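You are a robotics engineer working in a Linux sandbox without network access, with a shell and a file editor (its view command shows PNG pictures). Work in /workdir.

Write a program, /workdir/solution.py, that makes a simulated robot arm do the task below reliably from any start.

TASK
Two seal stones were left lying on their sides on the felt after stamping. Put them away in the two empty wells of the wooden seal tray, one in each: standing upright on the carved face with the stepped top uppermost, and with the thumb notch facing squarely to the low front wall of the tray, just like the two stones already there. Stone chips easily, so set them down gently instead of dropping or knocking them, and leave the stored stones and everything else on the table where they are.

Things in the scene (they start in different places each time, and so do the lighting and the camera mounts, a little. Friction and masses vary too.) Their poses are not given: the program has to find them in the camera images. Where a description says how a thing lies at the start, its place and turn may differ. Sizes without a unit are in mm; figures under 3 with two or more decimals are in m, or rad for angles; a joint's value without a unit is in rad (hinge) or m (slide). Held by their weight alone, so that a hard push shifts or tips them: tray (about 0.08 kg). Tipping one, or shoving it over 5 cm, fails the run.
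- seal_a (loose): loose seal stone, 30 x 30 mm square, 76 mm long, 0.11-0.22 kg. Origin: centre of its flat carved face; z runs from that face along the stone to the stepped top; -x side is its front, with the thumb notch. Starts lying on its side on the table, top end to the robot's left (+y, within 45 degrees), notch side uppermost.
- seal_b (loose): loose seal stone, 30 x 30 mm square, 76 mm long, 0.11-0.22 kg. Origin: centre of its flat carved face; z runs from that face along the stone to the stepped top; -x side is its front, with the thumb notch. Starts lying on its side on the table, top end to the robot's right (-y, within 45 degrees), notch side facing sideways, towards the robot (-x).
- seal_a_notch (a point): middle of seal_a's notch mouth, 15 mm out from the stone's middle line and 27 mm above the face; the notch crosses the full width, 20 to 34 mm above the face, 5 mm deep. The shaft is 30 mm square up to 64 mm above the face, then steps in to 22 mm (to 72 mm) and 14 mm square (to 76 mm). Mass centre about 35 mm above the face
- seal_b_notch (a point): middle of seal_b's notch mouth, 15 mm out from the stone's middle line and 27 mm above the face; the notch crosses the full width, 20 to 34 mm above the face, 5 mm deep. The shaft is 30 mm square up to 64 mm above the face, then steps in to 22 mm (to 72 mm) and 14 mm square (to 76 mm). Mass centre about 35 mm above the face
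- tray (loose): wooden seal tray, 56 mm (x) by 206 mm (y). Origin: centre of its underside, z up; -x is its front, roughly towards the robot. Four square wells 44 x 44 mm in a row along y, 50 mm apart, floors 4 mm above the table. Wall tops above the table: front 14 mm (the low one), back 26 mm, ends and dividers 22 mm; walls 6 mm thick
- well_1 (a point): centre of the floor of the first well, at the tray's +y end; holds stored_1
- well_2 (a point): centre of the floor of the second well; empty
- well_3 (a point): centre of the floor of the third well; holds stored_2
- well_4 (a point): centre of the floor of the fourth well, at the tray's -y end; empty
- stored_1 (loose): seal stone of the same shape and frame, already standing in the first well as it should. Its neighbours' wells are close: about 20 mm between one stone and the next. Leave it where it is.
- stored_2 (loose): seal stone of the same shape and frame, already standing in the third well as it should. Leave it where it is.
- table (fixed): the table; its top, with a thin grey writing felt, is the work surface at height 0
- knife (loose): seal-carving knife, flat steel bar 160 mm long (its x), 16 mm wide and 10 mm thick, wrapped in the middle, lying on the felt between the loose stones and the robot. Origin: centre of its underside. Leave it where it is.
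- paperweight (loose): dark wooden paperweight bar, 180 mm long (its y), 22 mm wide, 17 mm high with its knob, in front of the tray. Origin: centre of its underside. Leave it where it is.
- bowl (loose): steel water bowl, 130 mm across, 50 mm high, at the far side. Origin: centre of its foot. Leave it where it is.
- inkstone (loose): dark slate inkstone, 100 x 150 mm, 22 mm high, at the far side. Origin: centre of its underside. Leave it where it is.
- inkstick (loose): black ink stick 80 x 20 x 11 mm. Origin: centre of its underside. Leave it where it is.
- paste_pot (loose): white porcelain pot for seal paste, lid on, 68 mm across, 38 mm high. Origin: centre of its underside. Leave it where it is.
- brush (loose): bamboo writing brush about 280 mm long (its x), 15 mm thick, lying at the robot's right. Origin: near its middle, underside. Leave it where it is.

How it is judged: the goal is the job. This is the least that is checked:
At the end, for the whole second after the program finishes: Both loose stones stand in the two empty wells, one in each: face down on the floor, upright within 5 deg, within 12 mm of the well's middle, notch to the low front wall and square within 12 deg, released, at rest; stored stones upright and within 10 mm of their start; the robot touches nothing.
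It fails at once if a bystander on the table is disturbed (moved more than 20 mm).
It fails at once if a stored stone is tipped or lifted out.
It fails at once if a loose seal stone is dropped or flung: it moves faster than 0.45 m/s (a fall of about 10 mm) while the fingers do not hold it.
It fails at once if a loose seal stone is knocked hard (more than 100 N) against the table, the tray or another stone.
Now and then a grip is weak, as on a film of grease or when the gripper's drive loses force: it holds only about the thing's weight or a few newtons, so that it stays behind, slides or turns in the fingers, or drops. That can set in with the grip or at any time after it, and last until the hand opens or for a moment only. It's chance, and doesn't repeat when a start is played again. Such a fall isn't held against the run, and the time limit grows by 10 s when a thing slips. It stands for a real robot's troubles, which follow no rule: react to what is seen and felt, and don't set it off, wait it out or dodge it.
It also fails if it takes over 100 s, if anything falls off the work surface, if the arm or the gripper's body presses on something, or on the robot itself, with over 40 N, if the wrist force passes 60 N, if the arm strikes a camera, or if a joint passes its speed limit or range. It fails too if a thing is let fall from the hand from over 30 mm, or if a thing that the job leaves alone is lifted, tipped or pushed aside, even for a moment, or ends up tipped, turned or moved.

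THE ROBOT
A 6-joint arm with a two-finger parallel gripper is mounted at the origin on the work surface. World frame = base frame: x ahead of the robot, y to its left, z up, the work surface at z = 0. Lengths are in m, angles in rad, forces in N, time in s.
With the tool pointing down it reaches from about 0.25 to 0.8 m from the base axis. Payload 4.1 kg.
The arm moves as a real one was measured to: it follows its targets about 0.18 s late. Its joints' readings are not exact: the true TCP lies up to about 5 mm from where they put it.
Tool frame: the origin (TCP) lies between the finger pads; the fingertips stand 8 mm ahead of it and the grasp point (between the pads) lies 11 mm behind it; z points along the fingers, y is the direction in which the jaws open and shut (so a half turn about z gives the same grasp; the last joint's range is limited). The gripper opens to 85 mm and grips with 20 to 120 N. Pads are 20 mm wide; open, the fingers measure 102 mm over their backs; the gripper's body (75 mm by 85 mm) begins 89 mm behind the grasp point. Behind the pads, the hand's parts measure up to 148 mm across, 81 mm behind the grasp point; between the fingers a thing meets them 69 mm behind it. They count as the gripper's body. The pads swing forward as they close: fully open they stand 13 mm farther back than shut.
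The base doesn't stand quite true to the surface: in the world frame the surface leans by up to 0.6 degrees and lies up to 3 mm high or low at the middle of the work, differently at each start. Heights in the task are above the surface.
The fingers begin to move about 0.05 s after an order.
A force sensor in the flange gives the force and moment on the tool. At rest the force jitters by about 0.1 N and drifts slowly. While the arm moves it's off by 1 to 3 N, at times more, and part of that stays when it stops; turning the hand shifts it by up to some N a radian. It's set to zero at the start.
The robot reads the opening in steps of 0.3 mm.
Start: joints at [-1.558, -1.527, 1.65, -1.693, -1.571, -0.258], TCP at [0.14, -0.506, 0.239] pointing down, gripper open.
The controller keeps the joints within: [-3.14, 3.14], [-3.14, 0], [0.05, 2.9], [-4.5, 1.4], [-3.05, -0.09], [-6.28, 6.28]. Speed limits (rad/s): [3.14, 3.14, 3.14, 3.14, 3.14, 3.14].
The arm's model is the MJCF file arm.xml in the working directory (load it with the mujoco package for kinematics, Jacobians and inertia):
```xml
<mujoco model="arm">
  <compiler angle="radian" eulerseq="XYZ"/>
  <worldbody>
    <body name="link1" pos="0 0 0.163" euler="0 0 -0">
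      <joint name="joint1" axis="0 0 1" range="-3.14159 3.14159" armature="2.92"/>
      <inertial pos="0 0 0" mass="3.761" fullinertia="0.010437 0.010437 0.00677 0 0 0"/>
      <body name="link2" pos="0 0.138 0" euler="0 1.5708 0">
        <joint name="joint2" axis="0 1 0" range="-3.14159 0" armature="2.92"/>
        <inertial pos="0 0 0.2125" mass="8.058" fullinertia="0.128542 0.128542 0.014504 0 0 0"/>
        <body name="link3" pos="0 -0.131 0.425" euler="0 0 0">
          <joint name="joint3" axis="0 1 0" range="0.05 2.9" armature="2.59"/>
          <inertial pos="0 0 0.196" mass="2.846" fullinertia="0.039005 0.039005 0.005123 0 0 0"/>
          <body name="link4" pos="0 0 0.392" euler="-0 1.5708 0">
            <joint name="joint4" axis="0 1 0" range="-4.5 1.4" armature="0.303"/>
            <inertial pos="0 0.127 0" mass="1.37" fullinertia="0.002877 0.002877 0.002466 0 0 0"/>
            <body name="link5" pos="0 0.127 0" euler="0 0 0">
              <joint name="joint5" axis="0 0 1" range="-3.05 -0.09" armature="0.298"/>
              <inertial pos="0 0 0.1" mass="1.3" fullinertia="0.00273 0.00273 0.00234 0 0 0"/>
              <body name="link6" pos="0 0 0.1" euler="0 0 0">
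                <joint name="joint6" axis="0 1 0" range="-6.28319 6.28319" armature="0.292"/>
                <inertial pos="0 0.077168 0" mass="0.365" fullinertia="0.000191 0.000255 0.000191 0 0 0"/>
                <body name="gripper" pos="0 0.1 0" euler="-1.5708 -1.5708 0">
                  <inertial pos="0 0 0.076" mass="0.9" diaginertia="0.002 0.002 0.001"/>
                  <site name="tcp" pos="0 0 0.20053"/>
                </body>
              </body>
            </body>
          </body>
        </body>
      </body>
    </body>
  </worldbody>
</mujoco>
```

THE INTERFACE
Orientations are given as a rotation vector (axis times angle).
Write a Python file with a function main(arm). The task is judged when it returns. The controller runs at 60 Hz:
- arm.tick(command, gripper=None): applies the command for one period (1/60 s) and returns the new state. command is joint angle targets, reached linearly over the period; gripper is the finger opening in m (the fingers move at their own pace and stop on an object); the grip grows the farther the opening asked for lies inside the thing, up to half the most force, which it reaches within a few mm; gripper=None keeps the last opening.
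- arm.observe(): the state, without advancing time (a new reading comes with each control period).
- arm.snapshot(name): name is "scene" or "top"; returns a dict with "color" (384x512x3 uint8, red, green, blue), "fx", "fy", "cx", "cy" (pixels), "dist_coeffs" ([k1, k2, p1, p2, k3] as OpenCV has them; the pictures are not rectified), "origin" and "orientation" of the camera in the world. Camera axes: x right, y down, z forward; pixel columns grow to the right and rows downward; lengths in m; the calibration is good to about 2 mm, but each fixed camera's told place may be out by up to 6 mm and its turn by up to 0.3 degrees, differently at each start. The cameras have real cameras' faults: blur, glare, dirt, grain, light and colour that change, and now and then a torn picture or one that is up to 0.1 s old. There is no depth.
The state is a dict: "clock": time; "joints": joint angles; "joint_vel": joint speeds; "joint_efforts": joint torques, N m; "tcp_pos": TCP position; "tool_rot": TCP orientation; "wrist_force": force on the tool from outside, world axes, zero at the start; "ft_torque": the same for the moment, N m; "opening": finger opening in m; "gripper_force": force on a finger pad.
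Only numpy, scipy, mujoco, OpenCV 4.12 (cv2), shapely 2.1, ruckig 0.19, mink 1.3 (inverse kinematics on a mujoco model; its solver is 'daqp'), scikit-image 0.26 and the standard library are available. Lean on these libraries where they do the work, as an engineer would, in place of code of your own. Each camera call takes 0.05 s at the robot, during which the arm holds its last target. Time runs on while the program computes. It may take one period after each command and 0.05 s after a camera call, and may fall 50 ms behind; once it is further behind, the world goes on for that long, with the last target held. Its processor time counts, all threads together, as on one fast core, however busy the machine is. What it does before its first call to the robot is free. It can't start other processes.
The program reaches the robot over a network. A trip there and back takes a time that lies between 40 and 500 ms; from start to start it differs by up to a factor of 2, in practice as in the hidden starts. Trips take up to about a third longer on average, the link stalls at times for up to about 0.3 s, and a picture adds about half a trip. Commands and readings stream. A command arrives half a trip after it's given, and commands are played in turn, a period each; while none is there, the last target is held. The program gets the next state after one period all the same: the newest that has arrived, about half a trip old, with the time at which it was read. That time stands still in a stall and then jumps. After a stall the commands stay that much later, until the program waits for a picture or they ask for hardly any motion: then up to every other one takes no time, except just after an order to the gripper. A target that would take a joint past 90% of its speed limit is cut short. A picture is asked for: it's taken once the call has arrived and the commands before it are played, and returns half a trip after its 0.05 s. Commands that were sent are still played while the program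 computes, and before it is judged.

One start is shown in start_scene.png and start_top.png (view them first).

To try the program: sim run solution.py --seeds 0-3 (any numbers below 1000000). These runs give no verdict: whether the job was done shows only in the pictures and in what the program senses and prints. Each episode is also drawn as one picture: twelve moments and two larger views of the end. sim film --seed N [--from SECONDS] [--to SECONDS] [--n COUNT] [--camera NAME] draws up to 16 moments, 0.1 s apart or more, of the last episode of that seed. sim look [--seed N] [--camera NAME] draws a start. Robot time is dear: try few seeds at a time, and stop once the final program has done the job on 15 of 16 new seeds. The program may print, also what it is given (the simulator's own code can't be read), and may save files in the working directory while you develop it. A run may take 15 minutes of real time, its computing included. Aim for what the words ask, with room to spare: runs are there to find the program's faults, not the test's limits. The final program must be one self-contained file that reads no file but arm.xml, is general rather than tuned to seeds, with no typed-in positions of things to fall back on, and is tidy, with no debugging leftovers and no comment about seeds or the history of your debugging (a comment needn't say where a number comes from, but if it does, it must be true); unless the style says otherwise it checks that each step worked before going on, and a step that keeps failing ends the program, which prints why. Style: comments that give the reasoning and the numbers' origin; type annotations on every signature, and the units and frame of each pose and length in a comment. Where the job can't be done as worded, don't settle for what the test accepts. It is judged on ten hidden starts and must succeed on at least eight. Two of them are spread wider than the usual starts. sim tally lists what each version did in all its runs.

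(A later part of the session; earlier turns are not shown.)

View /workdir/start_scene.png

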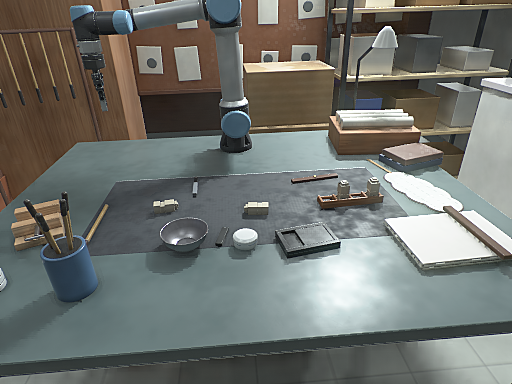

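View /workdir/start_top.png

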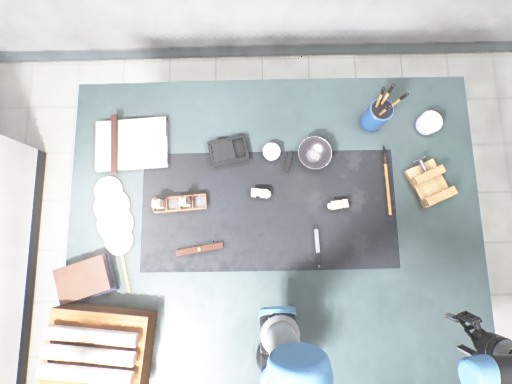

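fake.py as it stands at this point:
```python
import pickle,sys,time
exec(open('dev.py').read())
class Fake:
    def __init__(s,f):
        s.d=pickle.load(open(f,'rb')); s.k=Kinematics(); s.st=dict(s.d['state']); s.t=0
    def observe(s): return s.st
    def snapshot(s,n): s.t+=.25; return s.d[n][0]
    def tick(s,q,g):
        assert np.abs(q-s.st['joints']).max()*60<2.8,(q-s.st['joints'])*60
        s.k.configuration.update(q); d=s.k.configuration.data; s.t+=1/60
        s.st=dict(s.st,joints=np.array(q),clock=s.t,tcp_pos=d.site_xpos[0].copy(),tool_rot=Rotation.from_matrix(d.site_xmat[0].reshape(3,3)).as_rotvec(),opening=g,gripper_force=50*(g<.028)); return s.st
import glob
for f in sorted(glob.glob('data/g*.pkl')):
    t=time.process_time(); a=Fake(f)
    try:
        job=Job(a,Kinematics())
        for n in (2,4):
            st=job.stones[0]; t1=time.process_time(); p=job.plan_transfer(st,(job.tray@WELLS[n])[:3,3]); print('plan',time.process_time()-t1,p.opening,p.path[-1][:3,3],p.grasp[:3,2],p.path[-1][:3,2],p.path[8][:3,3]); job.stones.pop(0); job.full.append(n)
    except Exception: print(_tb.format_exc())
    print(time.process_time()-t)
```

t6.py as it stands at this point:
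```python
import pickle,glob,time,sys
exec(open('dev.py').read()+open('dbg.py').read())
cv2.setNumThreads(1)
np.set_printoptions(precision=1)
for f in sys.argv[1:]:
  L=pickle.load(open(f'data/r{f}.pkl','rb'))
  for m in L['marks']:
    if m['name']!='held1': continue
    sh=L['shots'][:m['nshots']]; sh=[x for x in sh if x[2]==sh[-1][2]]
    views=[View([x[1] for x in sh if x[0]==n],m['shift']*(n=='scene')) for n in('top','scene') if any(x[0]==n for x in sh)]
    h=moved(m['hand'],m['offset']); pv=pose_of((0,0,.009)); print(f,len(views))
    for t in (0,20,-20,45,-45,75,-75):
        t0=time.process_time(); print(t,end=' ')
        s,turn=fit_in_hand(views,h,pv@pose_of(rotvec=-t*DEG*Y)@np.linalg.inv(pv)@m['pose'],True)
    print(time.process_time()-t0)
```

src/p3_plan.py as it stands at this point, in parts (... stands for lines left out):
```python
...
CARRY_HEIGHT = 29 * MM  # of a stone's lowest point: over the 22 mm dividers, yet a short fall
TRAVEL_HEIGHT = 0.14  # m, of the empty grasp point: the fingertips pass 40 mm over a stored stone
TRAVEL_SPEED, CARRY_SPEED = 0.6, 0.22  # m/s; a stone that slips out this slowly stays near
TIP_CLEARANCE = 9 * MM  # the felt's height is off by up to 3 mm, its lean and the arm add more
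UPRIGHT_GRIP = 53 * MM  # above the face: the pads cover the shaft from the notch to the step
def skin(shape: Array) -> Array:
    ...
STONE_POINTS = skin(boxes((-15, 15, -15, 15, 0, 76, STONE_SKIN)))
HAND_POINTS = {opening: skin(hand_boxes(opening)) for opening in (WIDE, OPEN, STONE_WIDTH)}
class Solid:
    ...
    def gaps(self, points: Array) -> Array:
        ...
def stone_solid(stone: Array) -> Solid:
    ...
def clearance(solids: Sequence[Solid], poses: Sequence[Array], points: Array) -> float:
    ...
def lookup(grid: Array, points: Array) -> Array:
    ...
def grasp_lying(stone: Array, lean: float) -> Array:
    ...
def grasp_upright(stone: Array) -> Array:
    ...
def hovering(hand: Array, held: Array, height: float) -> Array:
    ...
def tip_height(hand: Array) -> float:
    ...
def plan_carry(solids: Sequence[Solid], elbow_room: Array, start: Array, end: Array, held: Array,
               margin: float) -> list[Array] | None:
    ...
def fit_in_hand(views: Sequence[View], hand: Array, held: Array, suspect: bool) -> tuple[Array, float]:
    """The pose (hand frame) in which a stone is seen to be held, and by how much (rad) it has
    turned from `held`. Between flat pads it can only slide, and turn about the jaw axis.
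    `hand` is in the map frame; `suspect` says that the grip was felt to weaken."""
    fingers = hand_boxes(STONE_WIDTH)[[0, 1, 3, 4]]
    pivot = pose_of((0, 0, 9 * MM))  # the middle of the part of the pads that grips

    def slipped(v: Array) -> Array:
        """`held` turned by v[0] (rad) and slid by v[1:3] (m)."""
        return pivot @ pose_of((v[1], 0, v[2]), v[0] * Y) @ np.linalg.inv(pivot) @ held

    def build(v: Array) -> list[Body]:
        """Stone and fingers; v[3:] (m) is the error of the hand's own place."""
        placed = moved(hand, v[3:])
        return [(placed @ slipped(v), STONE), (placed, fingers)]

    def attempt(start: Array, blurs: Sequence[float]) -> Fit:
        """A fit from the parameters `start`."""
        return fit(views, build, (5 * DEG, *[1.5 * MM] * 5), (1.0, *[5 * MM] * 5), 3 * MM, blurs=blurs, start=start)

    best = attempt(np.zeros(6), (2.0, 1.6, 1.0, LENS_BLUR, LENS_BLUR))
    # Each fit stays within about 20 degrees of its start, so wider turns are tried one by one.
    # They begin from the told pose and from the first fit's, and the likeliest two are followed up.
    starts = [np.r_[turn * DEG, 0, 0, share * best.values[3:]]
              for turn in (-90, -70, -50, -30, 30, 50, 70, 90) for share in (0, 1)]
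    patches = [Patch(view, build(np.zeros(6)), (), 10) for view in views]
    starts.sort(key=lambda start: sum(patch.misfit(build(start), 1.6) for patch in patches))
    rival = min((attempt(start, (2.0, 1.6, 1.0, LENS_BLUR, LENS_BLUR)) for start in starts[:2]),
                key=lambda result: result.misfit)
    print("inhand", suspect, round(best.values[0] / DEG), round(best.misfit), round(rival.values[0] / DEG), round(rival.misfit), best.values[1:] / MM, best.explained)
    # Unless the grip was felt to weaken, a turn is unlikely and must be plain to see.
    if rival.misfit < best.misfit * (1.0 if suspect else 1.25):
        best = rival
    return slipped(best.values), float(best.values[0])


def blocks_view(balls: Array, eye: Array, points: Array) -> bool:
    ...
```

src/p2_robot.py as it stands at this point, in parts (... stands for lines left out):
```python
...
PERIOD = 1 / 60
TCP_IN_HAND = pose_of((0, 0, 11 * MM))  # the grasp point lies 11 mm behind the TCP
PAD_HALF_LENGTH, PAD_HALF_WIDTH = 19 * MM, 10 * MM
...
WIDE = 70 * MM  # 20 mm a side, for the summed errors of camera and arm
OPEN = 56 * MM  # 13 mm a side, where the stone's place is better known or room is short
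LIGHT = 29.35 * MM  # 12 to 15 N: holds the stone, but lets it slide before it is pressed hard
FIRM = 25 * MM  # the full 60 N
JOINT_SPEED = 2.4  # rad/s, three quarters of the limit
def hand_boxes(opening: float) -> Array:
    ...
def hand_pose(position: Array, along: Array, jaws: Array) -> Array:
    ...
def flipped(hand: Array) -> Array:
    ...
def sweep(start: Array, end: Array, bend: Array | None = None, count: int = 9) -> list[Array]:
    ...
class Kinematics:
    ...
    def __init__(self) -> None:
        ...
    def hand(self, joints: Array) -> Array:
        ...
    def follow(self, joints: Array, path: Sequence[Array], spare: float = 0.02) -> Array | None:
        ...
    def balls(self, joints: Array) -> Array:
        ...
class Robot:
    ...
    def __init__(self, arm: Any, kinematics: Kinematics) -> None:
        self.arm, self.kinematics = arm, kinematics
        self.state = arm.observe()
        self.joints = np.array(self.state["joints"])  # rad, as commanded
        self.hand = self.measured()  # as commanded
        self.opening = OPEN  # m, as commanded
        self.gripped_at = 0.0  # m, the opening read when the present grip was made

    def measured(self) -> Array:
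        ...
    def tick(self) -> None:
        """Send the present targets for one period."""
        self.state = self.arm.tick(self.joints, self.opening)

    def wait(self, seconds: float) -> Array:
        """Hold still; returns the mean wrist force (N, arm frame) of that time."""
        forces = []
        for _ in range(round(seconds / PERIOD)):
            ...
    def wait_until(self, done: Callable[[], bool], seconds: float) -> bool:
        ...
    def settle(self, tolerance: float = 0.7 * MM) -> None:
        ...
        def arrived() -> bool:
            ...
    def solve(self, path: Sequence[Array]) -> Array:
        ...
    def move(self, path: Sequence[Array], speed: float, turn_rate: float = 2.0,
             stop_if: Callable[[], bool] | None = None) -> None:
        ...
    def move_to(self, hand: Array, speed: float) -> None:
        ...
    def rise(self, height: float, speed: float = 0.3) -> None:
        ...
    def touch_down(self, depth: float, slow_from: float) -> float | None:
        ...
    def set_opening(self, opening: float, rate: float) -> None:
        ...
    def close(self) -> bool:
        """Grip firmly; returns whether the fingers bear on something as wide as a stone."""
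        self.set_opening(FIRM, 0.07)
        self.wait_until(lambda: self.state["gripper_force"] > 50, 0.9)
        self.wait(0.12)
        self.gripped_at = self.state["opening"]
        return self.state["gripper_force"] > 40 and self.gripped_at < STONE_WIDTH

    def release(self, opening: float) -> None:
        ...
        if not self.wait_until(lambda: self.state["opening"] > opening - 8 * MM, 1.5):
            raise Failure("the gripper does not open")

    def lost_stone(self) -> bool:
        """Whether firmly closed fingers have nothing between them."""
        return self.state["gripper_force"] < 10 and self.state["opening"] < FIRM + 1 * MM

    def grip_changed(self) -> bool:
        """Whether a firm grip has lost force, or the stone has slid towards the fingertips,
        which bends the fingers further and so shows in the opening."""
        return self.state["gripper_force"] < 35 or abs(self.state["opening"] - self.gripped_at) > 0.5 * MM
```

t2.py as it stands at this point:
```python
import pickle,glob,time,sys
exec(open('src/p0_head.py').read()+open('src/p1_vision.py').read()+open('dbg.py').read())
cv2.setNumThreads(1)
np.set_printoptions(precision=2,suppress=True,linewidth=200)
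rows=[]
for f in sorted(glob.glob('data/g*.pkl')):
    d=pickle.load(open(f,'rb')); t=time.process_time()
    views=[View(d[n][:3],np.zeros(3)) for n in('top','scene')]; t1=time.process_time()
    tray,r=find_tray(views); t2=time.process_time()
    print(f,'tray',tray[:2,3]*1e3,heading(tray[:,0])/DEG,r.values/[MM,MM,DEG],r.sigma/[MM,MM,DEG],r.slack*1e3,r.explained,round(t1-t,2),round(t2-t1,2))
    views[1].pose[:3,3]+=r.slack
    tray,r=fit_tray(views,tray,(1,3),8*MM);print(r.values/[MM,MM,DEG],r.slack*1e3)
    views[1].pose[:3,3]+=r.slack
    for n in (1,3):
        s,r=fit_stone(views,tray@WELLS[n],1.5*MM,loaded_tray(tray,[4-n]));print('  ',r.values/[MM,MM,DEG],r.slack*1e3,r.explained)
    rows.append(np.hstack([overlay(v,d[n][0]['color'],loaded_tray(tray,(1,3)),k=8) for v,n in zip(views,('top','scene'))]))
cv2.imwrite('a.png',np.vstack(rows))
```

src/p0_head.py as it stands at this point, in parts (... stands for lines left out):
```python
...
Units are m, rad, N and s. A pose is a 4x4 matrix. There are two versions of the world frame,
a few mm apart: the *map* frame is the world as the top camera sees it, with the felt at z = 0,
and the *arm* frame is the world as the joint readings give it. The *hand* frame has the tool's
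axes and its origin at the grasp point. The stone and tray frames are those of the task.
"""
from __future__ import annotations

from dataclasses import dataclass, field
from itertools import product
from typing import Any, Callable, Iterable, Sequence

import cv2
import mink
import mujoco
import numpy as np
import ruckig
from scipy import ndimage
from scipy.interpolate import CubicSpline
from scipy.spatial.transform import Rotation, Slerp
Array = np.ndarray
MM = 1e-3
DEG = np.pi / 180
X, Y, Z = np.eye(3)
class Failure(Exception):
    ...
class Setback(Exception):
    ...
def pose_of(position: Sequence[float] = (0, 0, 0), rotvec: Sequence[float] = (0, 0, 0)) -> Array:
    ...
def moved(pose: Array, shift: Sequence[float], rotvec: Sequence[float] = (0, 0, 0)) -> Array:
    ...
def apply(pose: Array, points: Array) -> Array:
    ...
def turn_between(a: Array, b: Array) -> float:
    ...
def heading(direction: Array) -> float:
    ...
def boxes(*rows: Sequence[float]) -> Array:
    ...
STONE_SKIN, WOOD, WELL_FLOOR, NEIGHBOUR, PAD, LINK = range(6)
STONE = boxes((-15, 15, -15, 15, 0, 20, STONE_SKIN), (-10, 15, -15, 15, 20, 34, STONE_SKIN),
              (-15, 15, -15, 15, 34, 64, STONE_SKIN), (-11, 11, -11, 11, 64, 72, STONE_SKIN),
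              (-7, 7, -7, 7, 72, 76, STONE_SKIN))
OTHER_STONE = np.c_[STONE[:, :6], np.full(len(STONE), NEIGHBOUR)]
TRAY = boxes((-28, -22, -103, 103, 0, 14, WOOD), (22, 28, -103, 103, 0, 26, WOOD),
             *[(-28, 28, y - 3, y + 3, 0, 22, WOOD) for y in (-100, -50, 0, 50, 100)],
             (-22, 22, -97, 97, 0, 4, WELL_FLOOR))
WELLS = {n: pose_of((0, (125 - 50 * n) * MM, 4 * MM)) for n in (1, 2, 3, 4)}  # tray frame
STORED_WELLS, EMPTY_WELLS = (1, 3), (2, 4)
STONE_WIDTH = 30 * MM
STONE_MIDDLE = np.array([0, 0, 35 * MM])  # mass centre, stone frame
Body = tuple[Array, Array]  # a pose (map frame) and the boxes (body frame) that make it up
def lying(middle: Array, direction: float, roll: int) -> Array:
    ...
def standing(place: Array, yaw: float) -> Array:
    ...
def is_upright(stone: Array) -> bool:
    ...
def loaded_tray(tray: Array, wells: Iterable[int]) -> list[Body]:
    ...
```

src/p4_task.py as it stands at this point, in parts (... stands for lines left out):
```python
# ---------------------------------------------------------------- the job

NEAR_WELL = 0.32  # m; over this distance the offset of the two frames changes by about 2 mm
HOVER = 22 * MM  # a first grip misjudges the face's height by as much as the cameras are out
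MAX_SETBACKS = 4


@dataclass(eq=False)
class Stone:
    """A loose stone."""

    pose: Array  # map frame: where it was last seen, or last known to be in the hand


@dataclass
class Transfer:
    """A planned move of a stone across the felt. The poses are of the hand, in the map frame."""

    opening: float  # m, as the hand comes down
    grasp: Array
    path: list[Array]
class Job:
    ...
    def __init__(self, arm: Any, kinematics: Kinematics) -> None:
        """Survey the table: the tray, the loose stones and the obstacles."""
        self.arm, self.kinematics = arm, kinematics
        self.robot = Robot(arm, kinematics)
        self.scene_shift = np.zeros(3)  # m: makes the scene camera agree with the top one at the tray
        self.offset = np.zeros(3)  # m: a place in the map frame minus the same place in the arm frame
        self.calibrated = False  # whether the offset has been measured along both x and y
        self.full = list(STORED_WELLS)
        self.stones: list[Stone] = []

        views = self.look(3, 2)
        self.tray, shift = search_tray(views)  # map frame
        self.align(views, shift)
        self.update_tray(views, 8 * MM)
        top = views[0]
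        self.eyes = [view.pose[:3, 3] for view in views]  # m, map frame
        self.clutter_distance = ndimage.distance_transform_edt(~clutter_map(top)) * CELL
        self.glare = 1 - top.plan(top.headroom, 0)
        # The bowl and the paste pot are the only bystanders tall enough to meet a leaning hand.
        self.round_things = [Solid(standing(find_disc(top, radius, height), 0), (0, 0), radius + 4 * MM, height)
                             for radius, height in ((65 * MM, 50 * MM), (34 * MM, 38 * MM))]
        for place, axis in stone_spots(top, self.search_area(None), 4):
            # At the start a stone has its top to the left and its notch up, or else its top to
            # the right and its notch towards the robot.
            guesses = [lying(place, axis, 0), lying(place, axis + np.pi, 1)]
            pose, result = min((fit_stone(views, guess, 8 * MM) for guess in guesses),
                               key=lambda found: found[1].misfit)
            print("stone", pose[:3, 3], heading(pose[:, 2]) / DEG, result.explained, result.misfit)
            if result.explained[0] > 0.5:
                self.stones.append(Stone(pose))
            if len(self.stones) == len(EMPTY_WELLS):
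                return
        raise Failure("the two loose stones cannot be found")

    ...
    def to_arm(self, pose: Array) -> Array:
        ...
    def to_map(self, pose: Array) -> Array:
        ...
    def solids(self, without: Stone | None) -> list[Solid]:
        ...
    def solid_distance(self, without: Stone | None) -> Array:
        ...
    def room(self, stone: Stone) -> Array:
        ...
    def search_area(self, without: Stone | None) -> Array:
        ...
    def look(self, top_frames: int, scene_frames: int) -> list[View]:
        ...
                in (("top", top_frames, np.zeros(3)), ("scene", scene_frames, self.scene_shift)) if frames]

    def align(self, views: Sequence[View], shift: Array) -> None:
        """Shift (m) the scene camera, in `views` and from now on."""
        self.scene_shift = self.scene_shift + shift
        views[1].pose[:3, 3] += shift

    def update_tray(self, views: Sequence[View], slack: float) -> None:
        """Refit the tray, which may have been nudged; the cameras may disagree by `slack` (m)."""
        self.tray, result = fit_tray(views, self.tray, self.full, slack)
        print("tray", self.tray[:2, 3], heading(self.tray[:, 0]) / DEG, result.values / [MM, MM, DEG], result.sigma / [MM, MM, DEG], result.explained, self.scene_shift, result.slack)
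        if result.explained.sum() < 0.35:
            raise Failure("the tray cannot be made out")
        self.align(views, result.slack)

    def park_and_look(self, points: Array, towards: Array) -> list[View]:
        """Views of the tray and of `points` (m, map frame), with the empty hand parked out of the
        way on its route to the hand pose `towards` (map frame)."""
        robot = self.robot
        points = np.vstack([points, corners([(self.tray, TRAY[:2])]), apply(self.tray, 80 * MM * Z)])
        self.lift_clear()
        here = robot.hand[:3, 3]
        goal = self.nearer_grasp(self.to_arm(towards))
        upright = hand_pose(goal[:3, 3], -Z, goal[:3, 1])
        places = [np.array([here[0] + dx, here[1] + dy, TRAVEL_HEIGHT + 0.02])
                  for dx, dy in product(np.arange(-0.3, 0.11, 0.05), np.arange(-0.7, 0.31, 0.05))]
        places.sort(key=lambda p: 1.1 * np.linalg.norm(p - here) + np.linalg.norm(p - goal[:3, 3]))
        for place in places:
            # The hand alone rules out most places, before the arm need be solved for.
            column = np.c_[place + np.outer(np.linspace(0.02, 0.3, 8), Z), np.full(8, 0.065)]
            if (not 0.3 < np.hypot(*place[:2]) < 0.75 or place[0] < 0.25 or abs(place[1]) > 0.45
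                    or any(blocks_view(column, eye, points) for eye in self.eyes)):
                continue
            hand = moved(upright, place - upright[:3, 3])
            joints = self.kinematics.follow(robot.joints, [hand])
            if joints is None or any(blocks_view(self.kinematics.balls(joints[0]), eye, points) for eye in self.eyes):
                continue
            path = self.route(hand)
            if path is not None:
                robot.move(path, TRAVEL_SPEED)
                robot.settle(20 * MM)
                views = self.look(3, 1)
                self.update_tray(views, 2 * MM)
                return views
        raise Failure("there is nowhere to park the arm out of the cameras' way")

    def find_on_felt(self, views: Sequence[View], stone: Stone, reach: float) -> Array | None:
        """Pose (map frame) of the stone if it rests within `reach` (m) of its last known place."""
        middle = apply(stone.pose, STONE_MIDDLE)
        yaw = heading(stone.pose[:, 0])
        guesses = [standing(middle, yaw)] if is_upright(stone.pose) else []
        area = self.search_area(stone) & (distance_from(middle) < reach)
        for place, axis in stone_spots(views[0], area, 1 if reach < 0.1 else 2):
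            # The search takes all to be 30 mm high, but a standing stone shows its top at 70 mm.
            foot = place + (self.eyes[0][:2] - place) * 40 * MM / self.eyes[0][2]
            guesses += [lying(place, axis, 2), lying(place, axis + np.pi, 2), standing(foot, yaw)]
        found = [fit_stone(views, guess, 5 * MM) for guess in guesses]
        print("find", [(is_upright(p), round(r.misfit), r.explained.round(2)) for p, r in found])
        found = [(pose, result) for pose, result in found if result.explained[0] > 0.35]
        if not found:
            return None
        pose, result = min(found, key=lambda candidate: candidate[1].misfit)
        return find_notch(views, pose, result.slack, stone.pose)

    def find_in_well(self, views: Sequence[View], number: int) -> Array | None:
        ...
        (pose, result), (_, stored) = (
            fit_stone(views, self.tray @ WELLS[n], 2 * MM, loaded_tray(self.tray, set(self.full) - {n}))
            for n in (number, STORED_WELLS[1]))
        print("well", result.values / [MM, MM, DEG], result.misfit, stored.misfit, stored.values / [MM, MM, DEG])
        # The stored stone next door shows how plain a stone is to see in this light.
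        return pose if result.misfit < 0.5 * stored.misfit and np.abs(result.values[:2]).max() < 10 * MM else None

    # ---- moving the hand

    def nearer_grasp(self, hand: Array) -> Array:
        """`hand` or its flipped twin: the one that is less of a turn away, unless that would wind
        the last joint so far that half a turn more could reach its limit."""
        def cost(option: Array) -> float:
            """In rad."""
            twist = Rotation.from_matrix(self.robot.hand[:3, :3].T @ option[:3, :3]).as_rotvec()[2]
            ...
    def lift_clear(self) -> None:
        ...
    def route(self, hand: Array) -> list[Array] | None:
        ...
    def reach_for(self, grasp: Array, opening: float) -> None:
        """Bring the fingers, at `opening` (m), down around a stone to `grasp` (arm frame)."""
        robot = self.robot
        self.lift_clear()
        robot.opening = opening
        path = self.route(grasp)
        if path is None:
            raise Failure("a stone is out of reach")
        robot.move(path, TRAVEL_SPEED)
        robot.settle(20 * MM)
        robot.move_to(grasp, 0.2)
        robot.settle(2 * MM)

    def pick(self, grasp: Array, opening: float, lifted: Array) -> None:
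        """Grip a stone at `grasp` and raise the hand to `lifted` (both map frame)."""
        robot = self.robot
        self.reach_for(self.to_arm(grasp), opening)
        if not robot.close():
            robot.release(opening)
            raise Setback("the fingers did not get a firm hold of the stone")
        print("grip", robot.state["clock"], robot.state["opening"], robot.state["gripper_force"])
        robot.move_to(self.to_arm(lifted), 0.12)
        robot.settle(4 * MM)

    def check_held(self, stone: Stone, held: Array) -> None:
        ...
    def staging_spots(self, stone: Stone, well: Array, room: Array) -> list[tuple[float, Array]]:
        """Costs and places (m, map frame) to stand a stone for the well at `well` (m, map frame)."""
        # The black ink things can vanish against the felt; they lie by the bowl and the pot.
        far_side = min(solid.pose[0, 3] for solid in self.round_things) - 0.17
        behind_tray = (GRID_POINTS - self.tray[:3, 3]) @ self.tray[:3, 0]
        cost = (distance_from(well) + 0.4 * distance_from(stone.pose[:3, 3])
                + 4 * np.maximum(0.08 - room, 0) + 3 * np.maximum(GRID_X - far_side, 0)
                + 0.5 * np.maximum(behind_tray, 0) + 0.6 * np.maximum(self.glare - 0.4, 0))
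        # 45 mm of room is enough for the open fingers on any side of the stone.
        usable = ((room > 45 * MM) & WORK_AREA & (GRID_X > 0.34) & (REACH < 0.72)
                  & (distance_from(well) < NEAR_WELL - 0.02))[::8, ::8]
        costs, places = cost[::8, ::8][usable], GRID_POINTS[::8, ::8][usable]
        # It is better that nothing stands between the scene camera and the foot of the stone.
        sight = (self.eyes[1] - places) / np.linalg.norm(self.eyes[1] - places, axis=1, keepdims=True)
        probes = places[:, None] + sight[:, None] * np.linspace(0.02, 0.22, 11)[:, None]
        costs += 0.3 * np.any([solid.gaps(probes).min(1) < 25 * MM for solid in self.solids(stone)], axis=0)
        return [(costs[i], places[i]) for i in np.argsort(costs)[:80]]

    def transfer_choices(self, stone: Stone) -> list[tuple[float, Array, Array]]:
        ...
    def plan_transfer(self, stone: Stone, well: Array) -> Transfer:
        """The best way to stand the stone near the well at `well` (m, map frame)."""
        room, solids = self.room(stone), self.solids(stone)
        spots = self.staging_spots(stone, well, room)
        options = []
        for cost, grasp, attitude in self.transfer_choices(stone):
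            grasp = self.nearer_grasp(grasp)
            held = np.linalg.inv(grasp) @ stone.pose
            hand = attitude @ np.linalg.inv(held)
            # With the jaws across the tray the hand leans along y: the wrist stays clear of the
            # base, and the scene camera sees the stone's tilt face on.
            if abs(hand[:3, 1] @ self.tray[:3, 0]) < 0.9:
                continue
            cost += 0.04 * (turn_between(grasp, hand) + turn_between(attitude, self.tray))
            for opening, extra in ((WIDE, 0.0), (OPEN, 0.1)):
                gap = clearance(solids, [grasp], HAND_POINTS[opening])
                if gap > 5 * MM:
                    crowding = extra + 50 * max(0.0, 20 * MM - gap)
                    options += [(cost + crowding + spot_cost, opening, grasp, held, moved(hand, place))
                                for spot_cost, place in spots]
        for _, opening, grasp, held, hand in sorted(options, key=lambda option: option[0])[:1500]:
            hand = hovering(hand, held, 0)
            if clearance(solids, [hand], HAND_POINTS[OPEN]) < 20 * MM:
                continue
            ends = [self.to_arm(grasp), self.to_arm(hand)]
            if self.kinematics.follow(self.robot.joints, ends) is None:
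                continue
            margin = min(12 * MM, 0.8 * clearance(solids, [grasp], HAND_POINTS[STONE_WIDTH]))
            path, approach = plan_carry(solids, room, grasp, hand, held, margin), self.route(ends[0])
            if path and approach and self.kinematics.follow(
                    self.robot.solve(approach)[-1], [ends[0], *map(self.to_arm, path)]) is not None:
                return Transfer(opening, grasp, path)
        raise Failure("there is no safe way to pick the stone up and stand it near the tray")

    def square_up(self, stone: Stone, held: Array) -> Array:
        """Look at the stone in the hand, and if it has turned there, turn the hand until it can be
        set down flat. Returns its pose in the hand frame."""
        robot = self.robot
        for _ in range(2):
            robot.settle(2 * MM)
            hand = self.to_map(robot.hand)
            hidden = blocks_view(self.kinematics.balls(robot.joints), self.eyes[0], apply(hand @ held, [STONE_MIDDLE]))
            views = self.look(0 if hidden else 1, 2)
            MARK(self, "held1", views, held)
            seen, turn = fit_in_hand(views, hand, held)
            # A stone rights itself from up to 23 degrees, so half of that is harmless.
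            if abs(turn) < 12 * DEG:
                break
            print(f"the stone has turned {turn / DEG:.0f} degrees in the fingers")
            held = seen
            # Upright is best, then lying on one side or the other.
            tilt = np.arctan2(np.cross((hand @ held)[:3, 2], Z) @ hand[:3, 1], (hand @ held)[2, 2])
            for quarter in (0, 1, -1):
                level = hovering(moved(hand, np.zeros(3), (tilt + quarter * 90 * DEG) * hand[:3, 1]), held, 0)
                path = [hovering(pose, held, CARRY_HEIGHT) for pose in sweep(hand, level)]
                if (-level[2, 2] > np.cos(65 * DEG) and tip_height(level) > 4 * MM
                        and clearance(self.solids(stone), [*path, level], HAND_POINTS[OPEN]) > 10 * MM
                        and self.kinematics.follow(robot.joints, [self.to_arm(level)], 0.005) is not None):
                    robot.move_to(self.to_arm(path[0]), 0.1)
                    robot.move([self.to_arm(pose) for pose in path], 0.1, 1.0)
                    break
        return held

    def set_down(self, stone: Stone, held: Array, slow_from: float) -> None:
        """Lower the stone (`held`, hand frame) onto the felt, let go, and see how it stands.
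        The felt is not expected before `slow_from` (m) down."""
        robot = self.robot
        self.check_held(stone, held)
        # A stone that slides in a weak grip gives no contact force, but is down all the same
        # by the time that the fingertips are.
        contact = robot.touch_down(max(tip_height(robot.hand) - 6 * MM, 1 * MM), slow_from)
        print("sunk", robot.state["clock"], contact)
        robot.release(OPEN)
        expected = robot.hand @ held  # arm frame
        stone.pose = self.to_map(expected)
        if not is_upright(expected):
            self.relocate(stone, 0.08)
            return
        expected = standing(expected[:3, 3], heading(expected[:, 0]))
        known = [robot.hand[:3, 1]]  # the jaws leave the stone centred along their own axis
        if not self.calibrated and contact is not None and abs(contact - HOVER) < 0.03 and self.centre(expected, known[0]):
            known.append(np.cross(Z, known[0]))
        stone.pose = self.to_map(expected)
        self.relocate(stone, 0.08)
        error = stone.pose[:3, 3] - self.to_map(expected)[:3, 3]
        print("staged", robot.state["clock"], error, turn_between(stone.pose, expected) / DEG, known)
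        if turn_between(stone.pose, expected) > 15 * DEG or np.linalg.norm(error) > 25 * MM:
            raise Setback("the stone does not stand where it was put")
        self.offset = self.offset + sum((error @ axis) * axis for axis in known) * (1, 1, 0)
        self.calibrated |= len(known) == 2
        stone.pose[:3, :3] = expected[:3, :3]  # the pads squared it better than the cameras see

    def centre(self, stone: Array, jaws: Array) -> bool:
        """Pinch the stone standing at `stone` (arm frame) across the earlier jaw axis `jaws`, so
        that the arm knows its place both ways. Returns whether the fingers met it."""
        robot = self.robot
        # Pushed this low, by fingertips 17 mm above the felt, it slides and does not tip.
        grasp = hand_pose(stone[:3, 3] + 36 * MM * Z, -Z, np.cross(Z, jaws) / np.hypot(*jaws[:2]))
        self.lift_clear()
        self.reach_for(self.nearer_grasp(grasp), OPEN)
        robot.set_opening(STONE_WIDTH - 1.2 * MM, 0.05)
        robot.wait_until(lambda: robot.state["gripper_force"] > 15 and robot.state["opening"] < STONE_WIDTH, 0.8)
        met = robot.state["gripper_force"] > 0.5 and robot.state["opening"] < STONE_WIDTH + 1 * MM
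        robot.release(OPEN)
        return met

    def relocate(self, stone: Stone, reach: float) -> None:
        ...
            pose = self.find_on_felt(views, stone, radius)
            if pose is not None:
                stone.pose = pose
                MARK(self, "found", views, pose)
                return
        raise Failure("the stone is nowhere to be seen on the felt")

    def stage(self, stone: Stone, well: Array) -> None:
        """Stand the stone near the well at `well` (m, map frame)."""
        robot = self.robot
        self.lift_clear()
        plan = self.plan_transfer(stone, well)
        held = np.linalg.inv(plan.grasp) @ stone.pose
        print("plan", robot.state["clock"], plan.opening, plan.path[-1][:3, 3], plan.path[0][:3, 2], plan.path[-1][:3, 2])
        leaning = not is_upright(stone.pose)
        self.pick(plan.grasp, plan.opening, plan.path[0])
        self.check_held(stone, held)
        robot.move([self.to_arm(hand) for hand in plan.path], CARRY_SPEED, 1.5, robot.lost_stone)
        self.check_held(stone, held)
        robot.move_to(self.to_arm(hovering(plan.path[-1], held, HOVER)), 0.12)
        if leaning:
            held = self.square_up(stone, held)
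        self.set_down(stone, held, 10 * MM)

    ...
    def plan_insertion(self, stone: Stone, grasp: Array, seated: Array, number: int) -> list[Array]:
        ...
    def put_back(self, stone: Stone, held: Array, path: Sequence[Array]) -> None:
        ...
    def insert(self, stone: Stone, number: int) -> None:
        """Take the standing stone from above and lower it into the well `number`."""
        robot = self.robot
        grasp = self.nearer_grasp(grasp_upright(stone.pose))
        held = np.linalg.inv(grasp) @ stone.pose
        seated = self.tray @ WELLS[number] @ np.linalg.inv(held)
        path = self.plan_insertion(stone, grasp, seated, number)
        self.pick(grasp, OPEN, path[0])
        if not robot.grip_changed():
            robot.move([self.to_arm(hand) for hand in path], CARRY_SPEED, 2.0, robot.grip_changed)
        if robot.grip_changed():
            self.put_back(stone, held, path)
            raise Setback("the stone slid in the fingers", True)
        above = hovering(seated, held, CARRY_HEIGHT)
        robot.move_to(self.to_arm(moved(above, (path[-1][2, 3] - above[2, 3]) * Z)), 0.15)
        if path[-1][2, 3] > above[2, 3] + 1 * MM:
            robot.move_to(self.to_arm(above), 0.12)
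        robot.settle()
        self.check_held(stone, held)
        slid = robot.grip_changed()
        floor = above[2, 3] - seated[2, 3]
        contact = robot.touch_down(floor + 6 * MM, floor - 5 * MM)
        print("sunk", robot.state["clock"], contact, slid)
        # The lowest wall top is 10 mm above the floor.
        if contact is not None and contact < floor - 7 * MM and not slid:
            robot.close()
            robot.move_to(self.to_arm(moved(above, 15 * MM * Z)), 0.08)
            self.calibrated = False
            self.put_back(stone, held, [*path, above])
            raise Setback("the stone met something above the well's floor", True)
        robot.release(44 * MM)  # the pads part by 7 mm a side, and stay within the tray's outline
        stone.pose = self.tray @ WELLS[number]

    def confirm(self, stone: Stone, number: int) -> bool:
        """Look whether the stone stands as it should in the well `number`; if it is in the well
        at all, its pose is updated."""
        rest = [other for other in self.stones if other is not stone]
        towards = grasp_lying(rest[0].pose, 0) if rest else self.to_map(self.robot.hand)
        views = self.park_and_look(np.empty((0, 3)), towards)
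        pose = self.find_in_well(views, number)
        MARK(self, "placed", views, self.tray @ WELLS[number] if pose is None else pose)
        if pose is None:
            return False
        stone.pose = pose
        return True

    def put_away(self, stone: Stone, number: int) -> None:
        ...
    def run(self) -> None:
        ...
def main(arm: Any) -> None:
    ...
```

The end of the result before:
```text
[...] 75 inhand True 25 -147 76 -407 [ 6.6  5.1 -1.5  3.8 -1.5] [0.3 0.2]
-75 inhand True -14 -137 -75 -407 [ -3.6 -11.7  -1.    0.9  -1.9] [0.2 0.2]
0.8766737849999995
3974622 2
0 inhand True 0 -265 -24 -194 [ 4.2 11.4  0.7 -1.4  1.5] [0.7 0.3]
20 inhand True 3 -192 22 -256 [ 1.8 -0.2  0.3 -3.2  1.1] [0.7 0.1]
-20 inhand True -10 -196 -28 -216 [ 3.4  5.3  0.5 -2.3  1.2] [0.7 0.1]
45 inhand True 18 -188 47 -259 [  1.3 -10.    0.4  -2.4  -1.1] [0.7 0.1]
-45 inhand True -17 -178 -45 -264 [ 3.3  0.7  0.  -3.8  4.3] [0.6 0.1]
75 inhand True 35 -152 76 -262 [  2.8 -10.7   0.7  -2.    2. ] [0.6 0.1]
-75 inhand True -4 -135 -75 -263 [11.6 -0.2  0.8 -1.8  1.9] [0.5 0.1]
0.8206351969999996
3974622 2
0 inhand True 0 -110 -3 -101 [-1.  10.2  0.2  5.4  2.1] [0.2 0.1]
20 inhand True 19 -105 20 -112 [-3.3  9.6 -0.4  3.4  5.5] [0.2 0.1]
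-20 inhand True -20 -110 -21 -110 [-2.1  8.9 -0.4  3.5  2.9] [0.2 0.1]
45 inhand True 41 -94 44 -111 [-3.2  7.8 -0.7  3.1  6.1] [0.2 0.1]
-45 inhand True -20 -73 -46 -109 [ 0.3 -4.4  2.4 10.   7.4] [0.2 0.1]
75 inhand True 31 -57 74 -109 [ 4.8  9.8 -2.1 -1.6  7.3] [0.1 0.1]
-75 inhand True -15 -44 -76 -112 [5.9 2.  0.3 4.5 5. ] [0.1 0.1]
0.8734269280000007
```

```bash
cd /workdir; python - <<'E'
s=open('src/p3_plan.py').read()
a=s.index('    def attempt('); b=s.index('    # Unless the grip was felt')
s=s[:a]+'''    def attempt(start: Array) -> Fit:
        """A fit from the parameters `start`."""
        return fit(views, build, (5 * DEG, *[1.5 * MM] * 5), (1.0, *[5 * MM] * 5), 3 * MM,
                   blurs=(2.0, 1.6, 1.0, LENS_BLUR, LENS_BLUR), start=start)

    best = attempt(np.zeros(6))
    # A fit stays within about 15 degrees of its start, so wider turns need starts of their own:
    # all of them if there is reason for doubt, or else the likeliest.
    starts = [np.r_[turn * DEG, 0, 0, best.values[3:]] for turn in (-95, -70, -45, -22, 22, 45, 70, 95)]
    if not suspect:
        patches = [Patch(view, build(best.values), (), 10) for view in views]
        starts = [min(starts, key=lambda start: sum(patch.misfit(build(start), 1.6) for patch in patches))]
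    rival = min(map(attempt, starts), key=lambda result: result.misfit)
    rival = attempt(rival.values) if suspect else rival
    print("inhand", suspect, round(best.values[0] / DEG), round(best.misfit), round(rival.values[0] / DEG), round(rival.misfit), best.values[1:] / MM, best.explained)
'''+s[b:]
s=s.replace("(1.0 if suspect else 1.25)","(1.05 if suspect else 1.25)")
s=s.replace("    # Unless the grip was felt to weaken, a turn is unlikely and must be plain to see.","    # Misfits are negative. Unless the grip was felt to weaken, a turn must be plain to see.")
open('src/p3_plan.py','w').write(s)

s=open('src/p2_robot.py').read()
s=s.replace('''        self.state = self.arm.tick(self.joints, self.opening)
''','''        self.state = self.arm.tick(self.joints, self.opening)
        # A stone that slides towards the fingertips bends them further, which shows in the opening.
        if self.opening == FIRM and (self.state["gripper_force"] < 45
                                     or abs(self.state["opening"] - self.gripped_at) > 0.5 * MM):
            self.grip_weakened = True
''')
s=s.replace('''        self.gripped_at = 0.0  # m, the opening read when the present grip was made
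''','''        self.gripped_at = 0.0  # m, the opening read when the present grip was made
        self.grip_weakened = False  # whether that grip has since lost force or shifted
''')
s=s.replace('''        self.gripped_at = self.state["opening"]
        return self.state["gripper_force"] > 40 and''','''        self.gripped_at, self.grip_weakened = self.state["opening"], False
        return self.state["gripper_force"] > 45 and''')
s=s[:s.index("    def grip_changed")].rstrip()+"\n\n\n"
open('src/p2_robot.py','w').write(s)

s=open('src/p0_head.py').read()
s=s.replace("from dataclasses import dataclass, field","import heapq\nfrom dataclasses import dataclass")
open('src/p0_head.py','w').write(s)

s=open('src/p4_task.py').read()
def rep(a,b,n=1):
    global s
    assert a in s,a
    s=s.replace(a,b)
def between(a,b,new):
    global s
    i=s.index(a); j=s.index(b,i); s=s[:i]+new+s[j:]
rep("MAX_SETBACKS = 4","MAX_STEPS = 8  # per stone; two are enough when nothing goes wrong")
rep('''last known to be in the hand
''','''last known to be in the hand
    plainness: float  # by how much its drawing lowered the misfit when it was first found
    seen: bool = True  # whether it has been seen since it was last touched
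''')
rep('''        self.tray, shift = search_tray(views)  # map frame
        self.align(views, shift)
        self.update_tray(views, 8 * MM)
''','''        guess, shift = search_tray(views)
        self.align(views, shift)
        self.tray, result = fit_tray(views, guess, self.full, 8 * MM)  # map frame
        print("tray", self.tray[:2, 3], heading(self.tray[:, 0]) / DEG, result.values / [MM, MM, DEG], result.sigma / [MM, MM, DEG], result.explained, self.scene_shift, result.slack)
        if result.explained.sum() < 0.35:
            raise Failure("the tray cannot be made out")
        self.align(views, result.slack)
''')
rep("Stone(pose))","Stone(pose, -result.misfit))")
between("    def update_tray","        robot = self.robot\n        points",'''    def track_tray(self, views: Sequence[View], full: Sequence[int]) -> None:
        """Follow the tray, with stones in the wells `full`, if it has been nudged."""
        tray, result = fit_tray(views, self.tray, full, 2 * MM)
        print("tray", result.values / [MM, MM, DEG], result.explained)
        # The arm's shadows alone move a fit by a mm or two, so the first look stands below that.
        if max(np.linalg.norm((tray - self.tray) @ WELLS[n][:, 3]) for n in EMPTY_WELLS) > 2.5 * MM:
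            self.tray = tray

    def park_and_look(self, points: Array, towards: Array) -> list[View]:
        """Views of the tray and of `points` (m, map frame), with the empty hand parked out of the
        way on its route to the hand pose `towards` (map frame)."""
''')
rep('''            # The hand alone rules out most places, before the arm need be solved for.
            column = np.c_[place + np.outer(np.linspace(0.02, 0.3, 8), Z), np.full(8, 0.065)]''','''            # The hand, 148 mm across, rules out most places before the arm need be solved for.
            column = np.c_[place + np.outer(np.linspace(0.04, 0.3, 8), Z), np.full(8, 0.075)]''')
rep('''                views = self.look(3, 1)
                self.update_tray(views, 2 * MM)
                return views''','''                return self.look(3, 1)''')
rep('''        found = [fit_stone(views, guess, 5 * MM) for guess in guesses]''','''        tray = loaded_tray(self.tray, self.full)
        found = [fit_stone(views, guess, 5 * MM, tray) for guess in guesses]''')
rep('''        found = [(pose, result) for pose, result in found if result.explained[0] > 0.35]''','''        # A standing stone was seen to score 0.3 of a lying one or more, and a bystander 0.1.
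        found = [(pose, result) for pose, result in found
                 if result.explained[0] > 0.35 and -result.misfit > 0.15 * stone.plainness]''')
rep('''        robot.move_to(self.to_arm(lifted), 0.12)''','''        robot.move_to(self.to_arm(lifted), 0.12)''')
rep('''    def pick(self, grasp: Array, opening: float, lifted: Array) -> None:
        """Grip a stone at `grasp` and raise the hand to `lifted` (both map frame)."""
        robot = self.robot
''','''    def pick(self, stone: Stone, grasp: Array, opening: float, lifted: Array) -> None:
        """Grip the stone at `grasp` and raise the hand to `lifted` (both map frame)."""
        robot = self.robot
        stone.seen = False
''')
rep('''        # It is better that nothing stands between the scene camera and the foot of the stone.
        sight = (self.eyes[1] - places) / np.linalg.norm(self.eyes[1] - places, axis=1, keepdims=True)
        probes = places[:, None] + sight[:, None] * np.linspace(0.02, 0.22, 11)[:, None]
        costs += 0.3 * np.any([solid.gaps(probes).min(1) < 25 * MM for solid in self.solids(stone)], axis=0)
''','''        # It is better that the scene camera sees nothing before the stone's foot or behind its top.
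        sight = (self.eyes[1] - places) / np.linalg.norm(self.eyes[1] - places, axis=1, keepdims=True)
        steps = sight[:, None] * np.linspace(0.02, 0.2, 10)[:, None]
        for probes, penalty in ((places[:, None] + steps, 0.3), (places[:, None] + 0.09 * Z - steps, 0.1)):
            costs += penalty * np.any([solid.gaps(probes).min(1) < 25 * MM for solid in self.solids(stone)], axis=0)
''')
between("        for _, opening, grasp, held, hand in sorted(options","        raise Failure(\"there is no safe way",'''        # The dearer checks are made cheapest option first. One in which the arm would hide the
        # stone from the top camera goes back into the queue at a higher cost.
        queue = [(option[0], index, False) for index, option in enumerate(options)]
        heapq.heapify(queue)
        for _ in range(min(len(queue), 1000)):
            cost, index, deferred = heapq.heappop(queue)
            _, opening, grasp, held, hand = options[index]
            hand = hovering(hand, held, 0)
            if clearance(solids, [hand], HAND_POINTS[OPEN]) < 20 * MM:
                continue
            ends = self.kinematics.follow(self.robot.joints, [self.to_arm(hand), self.to_arm(grasp)])
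            if ends is None:
                continue
            if not deferred and self.hides_stone(ends[0], hand @ held):
                heapq.heappush(queue, (cost + 0.12, index, True))
                continue
            margin = min(12 * MM, 0.8 * clearance(solids, [grasp], HAND_POINTS[STONE_WIDTH]))
            path, approach = plan_carry(solids, room, grasp, hand, held, margin), self.route(self.to_arm(grasp))
            if path and approach and self.kinematics.follow(
                    self.robot.solve(approach)[-1], [self.to_arm(pose) for pose in (grasp, *path)]) is not None:
                return Transfer(opening, grasp, path)
''')
rep('''    def park_and_look(''','''    def hides_stone(self, joints: Array, stone: Array) -> bool:
        """Whether the arm at `joints` (rad) hides the stone at `stone` (map frame) from above."""
        return blocks_view(self.kinematics.balls(joints), self.eyes[0], apply(stone, [STONE_MIDDLE]))

    def park_and_look(''')
rep('''            hidden = blocks_view(self.kinematics.balls(robot.joints), self.eyes[0], apply(hand @ held, [STONE_MIDDLE]))
            views = self.look(0 if hidden else 1, 2)
            MARK(self, "held1", views, held)
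            seen, turn = fit_in_hand(views, hand, held)''','''            self.check_held(stone, held)
            views = self.look(0 if self.hides_stone(robot.joints, hand @ held) else 1, 2)
            MARK(self, "held1", views, held)
            seen, turn = fit_in_hand(views, hand, held, robot.grip_weakened)''')
between("        if not is_upright(expected):","    def centre(",'''        if not is_upright(expected):
            return
        expected = standing(expected[:3, 3], heading(expected[:, 0]))
        known = [robot.hand[:3, 1]]  # the jaws leave the stone centred along their own axis
        # After a slip the stone may be too far from its place for the fingers to go around it blind.
        if not self.calibrated and not robot.grip_weakened and contact is not None:
            known += self.centre(expected, known[0])
        stone.pose = self.to_map(expected)
        self.locate(stone, 0.08)
        error = stone.pose[:3, 3] - self.to_map(expected)[:3, 3]
        print("staged", robot.state["clock"], error, turn_between(stone.pose, expected) / DEG, known)
        if turn_between(stone.pose, expected) > 15 * DEG or np.linalg.norm(error) > 25 * MM:
            raise Setback("the stone does not stand where it was put")
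        if not robot.grip_weakened:
            self.offset = self.offset + sum((error @ axis) * axis for axis in known) * (1, 1, 0)
            self.calibrated |= len(known) == 2
            stone.pose[:3, :3] = expected[:3, :3]  # the pads squared it better than the cameras see

''')
between("    def centre(","    def stage(",'''    def centre(self, stone: Array, jaws: Array) -> list[Array]:
        """Pinch the stone standing at `stone` (arm frame) across the direction `jaws`, so that the
        arm knows its place that way. Returns the direction of the pinch, if the fingers met it."""
        robot = self.robot
        across = np.cross(Z, jaws) / np.hypot(*jaws[:2])
        # Pushed this low, by fingertips 17 mm above the felt, it slides and does not tip.
        self.lift_clear()
        self.reach_for(self.nearer_grasp(hand_pose(stone[:3, 3] + 36 * MM * Z, -Z, across)), OPEN)
        robot.set_opening(STONE_WIDTH - 1.2 * MM, 0.05)
        robot.wait_until(lambda: robot.state["gripper_force"] > 15 and robot.state["opening"] < STONE_WIDTH, 0.8)
        met = robot.state["gripper_force"] > 2 and robot.state["opening"] < STONE_WIDTH + 0.5 * MM
        robot.release(OPEN)
        return [across] if met else []

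''')
rep("self.pick(plan.grasp","self.pick(stone, plan.grasp")
rep("self.pick(grasp, OPEN","self.pick(stone, grasp, OPEN")
rep('''        if not robot.grip_changed():
            robot.move([self.to_arm(hand) for hand in path], CARRY_SPEED, 2.0, robot.grip_changed)
        if robot.grip_changed():
            self.put_back(stone, held, path)
            raise Setback("the stone slid in the fingers", True)''','''        if not robot.grip_weakened:
            robot.move([self.to_arm(hand) for hand in path], CARRY_SPEED, 2.0, lambda: robot.grip_weakened)
        if robot.grip_weakened:  # it may now hang too low to pass over the wall
            self.put_back(stone, held, path)
            raise Setback("the grip weakened on the way to the well")''')
rep("        slid = robot.grip_changed()\n","")
rep("contact, slid)","contact, robot.grip_weakened)")
rep("and not slid:","and not robot.grip_weakened:")
rep('''well's floor", True)''','''well's floor")''')
rep("        # The lowest wall top is 10 mm above the floor.","        # The lowest wall top is 10 mm above the floor; but a stone that has slid lands early too.")
between("    def confirm(","    def run(",'''    def is_seated(self, stone: Stone, number: int) -> bool:
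        """Whether the stone stands squarely in the well `number`, by its last known pose."""
        well = self.tray @ WELLS[number]
        return bool(np.linalg.norm(stone.pose[:3, 3] - well[:3, 3]) < 10 * MM and turn_between(stone.pose, well) < 9 * DEG)

    def put_away(self, stone: Stone, number: int) -> None:
        """Get the stone into the well `number`. Each step is chosen from how the stone was last
        seen, so that a setback only calls for a new look."""
        for step in range(MAX_STEPS + 1):
            if not stone.seen:
                self.locate(stone, 0.2, number)
            if self.is_seated(stone, number):
                return
            if step == MAX_STEPS:
                raise Failure(f"well {number} is still not filled after {MAX_STEPS} steps")
            well = (self.tray @ WELLS[number])[:3, 3]
            try:
                if self.calibrated and is_upright(stone.pose) and np.linalg.norm(stone.pose[:3, 3] - well) < NEAR_WELL:
                    self.insert(stone, number)
                else:
                    self.stage(stone, well)
            except Setback as setback:
                print(f"setback at {self.robot.state['clock']:.0f} s: {setback}")

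''')
rep('''    # ---- moving the hand
''','''    def locate(self, stone: Stone, reach: float, number: int | None = None) -> None:
        """Look for the stone around its last known place: in the well `number` if that is where it
        was, then on the felt within `reach` (m), then farther."""
        place = stone.pose[:3, 3] * (1, 1, 0)
        if number is not None and np.linalg.norm((self.tray @ WELLS[number])[:3, 3] - place) < 50 * MM:
            following = [other.pose for other in self.stones if other is not stone]
            views = self.park_and_look(place, grasp_lying(following[0], 0) if following else self.robot.hand)
            self.track_tray(views, [*self.full, number])
            pose = self.find_in_well(views, number)
            MARK(self, "placed", views, self.tray @ WELLS[number] if pose is None else pose)
            if pose is not None:
                stone.pose, stone.seen = pose, True
                return
        for radius in (reach, 2 * reach):
            around = place + 0.5 * min(radius, 0.25) * np.array([X, -X, Y, -Y, Z])
            views = self.park_and_look(around, grasp_upright(standing(place, heading(stone.pose[:, 0]))))
            self.track_tray(views, self.full)
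            pose = self.find_on_felt(views, stone, radius)
            if pose is not None:
                stone.pose, stone.seen = pose, True
                MARK(self, "found", views, pose)
                return
        raise Failure("the stone is neither in its well nor free on the felt")

    # ---- moving the hand
''')
open('src/p4_task.py','w').write(s)
s=open('src/spy.py').read()
s=s.replace("        k=int(","""        T=_LOG['ticks']; ev=[round(t[2]['clock'],1) for i,t in enumerate(T) if i>40 and all(u[1]==FIRM for u in T[i-40:i+1]) and t[2]['gripper_force']<45]
        print('weak',ev[:1],ev[-1:],len(ev))
        k=int(""")
open('src/spy.py','w').write(s)
E
cat src/p[0-4]*.py src/spy.py > dev.py; export OMP_NUM_THREADS=1 OPENBLAS_NUM_THREADS=1; python fake.py | grep -v -e ^tray -e ^stone;  for f in 3974622 3898525 3890253; do python t6.py $f > o$f.txt & done; wait; cut -c1-40 o3*.txt
```

```text
plan 0.20574958 0.07 [0.5364 0.3659 0.0784] [-0.2754 -0.6513 -0.7071] [ 0.1753  0.685  -0.7071] [0.5917 0.2047 0.0852]
plan 1.4701848920000002 0.07 [0.5236 0.1141 0.0784] [ 0.4236  0.5662 -0.7071] [-0.1753 -0.685  -0.7071] [ 0.5368 -0.1495  0.0858]
4.0978308310000005
plan 0.21492414399999937 0.07 [0.3968 0.0541 0.0784] [ 0.3352  0.6226 -0.7071] [ 0.1565 -0.6896 -0.7071] [0.4665 0.0533 0.0864]
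plan 0.2357948150000011 0.07 [0.4032 0.0259 0.0784] [-0.0841 -0.7021 -0.7071] [-0.1565  0.6896 -0.7071] [ 0.5102 -0.048   0.0857]
2.993893679
plan 0.21043094700000076 0.07 [0.5405 0.1055 0.0784] [ 0.148  -0.6914 -0.7071] [-0.0243  0.7067 -0.7071] [ 0.5528 -0.1163  0.0853]
plan 0.21682392100000136 0.07 [0.5595 0.1145 0.0784] [ 0.3481  0.6155 -0.7071] [ 0.0243 -0.7067 -0.7071] [0.5063 0.0568 0.0861]
2.5856656870000005
plan 0.26948106100000047 0.07 [0.4157 0.0862 0.0784] [-0.5213 -0.4778 -0.7071] [ 0.2103  0.6751 -0.7071] [0.4507 0.0577 0.0861]
plan 0.2886200609999996 0.07 [0.4243 0.1138 0.0784] [ 0.3724  0.6011 -0.7071] [-0.2103 -0.6751 -0.7071] [ 0.3362 -0.1144  0.0855]
2.8957543290000007
3890253 2
0 inhand True -1 -209 6 -223 [-0.7  7.  
20 inhand True -2 -183 19 -236 [ 2.7  5.
-20 inhand True -8 -214 -21 -209 [ 5.2  
45 inhand True 9 -200 43 -207 [ 1.2 -7.3
-45 inhand True -4 -185 -46 -237 [ 5.9 -
75 inhand True 35 -190 -76 -211 [ 3.  -8
-75 inhand True 7 -149 -76 -208 [-5.5 -2
3.1180923390000004
3890253 1
0 inhand True -1 -50 72 -69 [ 3.1  3.   
20 inhand True 19 -52 90 -66 [ 0.   2.8 
-20 inhand True -18 -46 61 -87 [ 0.8  2.
45 inhand True 25 -47 112 -64 [ 2.5  3.6
-45 inhand True -26 -45 37 -87 [-1.2 -2.
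75 inhand True -2 -30 73 -55 [ 0.6 -0.  
-75 inhand True -5 -56 4 -83 [ 3.3 -1.6 
1.9941381100000015
3898525 2
0 inhand True 1 -411 1 -427 [ 0.7 -5.9 -
20 inhand True -3 -264 21 -425 [ 6.4 -3.
-20 inhand True -19 -406 -19 -427 [ 1.1 
45 inhand True 17 -244 46 -403 [ 4.7 -3.
-45 inhand True -10 -232 -44 -431 [10.3 
75 inhand True 11 -155 76 -429 [-2.9  0.
-75 inhand True 39 -181 -74 -419 [ 2.3 1
2.803011857999998
3898525 2
0 inhand True 1 -406 0 -408 [-2.5  6.5 -
20 inhand True 21 -409 21 -406 [-2.3  6.
-20 inhand True -19 -405 -20 -409 [-2.5 
45 inhand True 39 -375 45 -405 [-1.7  4.
-45 inhand True -20 -281 -45 -407 [  1.3
75 inhand True 25 -147 75 -406 [ 6.6  5.
-75 inhand True -14 -137 -74 -407 [ -3.6
2.6599031159999953
3974622 2
0 inhand True 0 -265 3 -252 [ 4.2 11.4  
20 inhand True 3 -192 22 -259 [ 1.8 -0.2
-20 inhand True -10 -196 -19 -261 [ 3.4 
45 inhand True 18 -188 46 -260 [  1.3 -1
-45 inhand True -17 -178 -43 -259 [ 3.3 
75 inhand True 35 -152 76 -260 [  2.8 -1
-75 inhand True -4 -135 -73 -261 [11.6 -
2.5568952680000017
3974622 2
0 inhand True 0 -110 -1 -111 [-1.  10.2 
20 inhand True 19 -105 20 -111 [-3.3  9.
-20 inhand True -20 -110 -20 -112 [-2.1 
45 inhand True 41 -94 45 -111 [-3.2  7.8
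-45 inhand True -20 -73 -46 -111 [ 0.3 -
75 inhand True 31 -57 75 -110 [ 4.8  9.8
-75 inhand True -15 -44 -75 -112 [5.9 2.
2.6531266880000004
```

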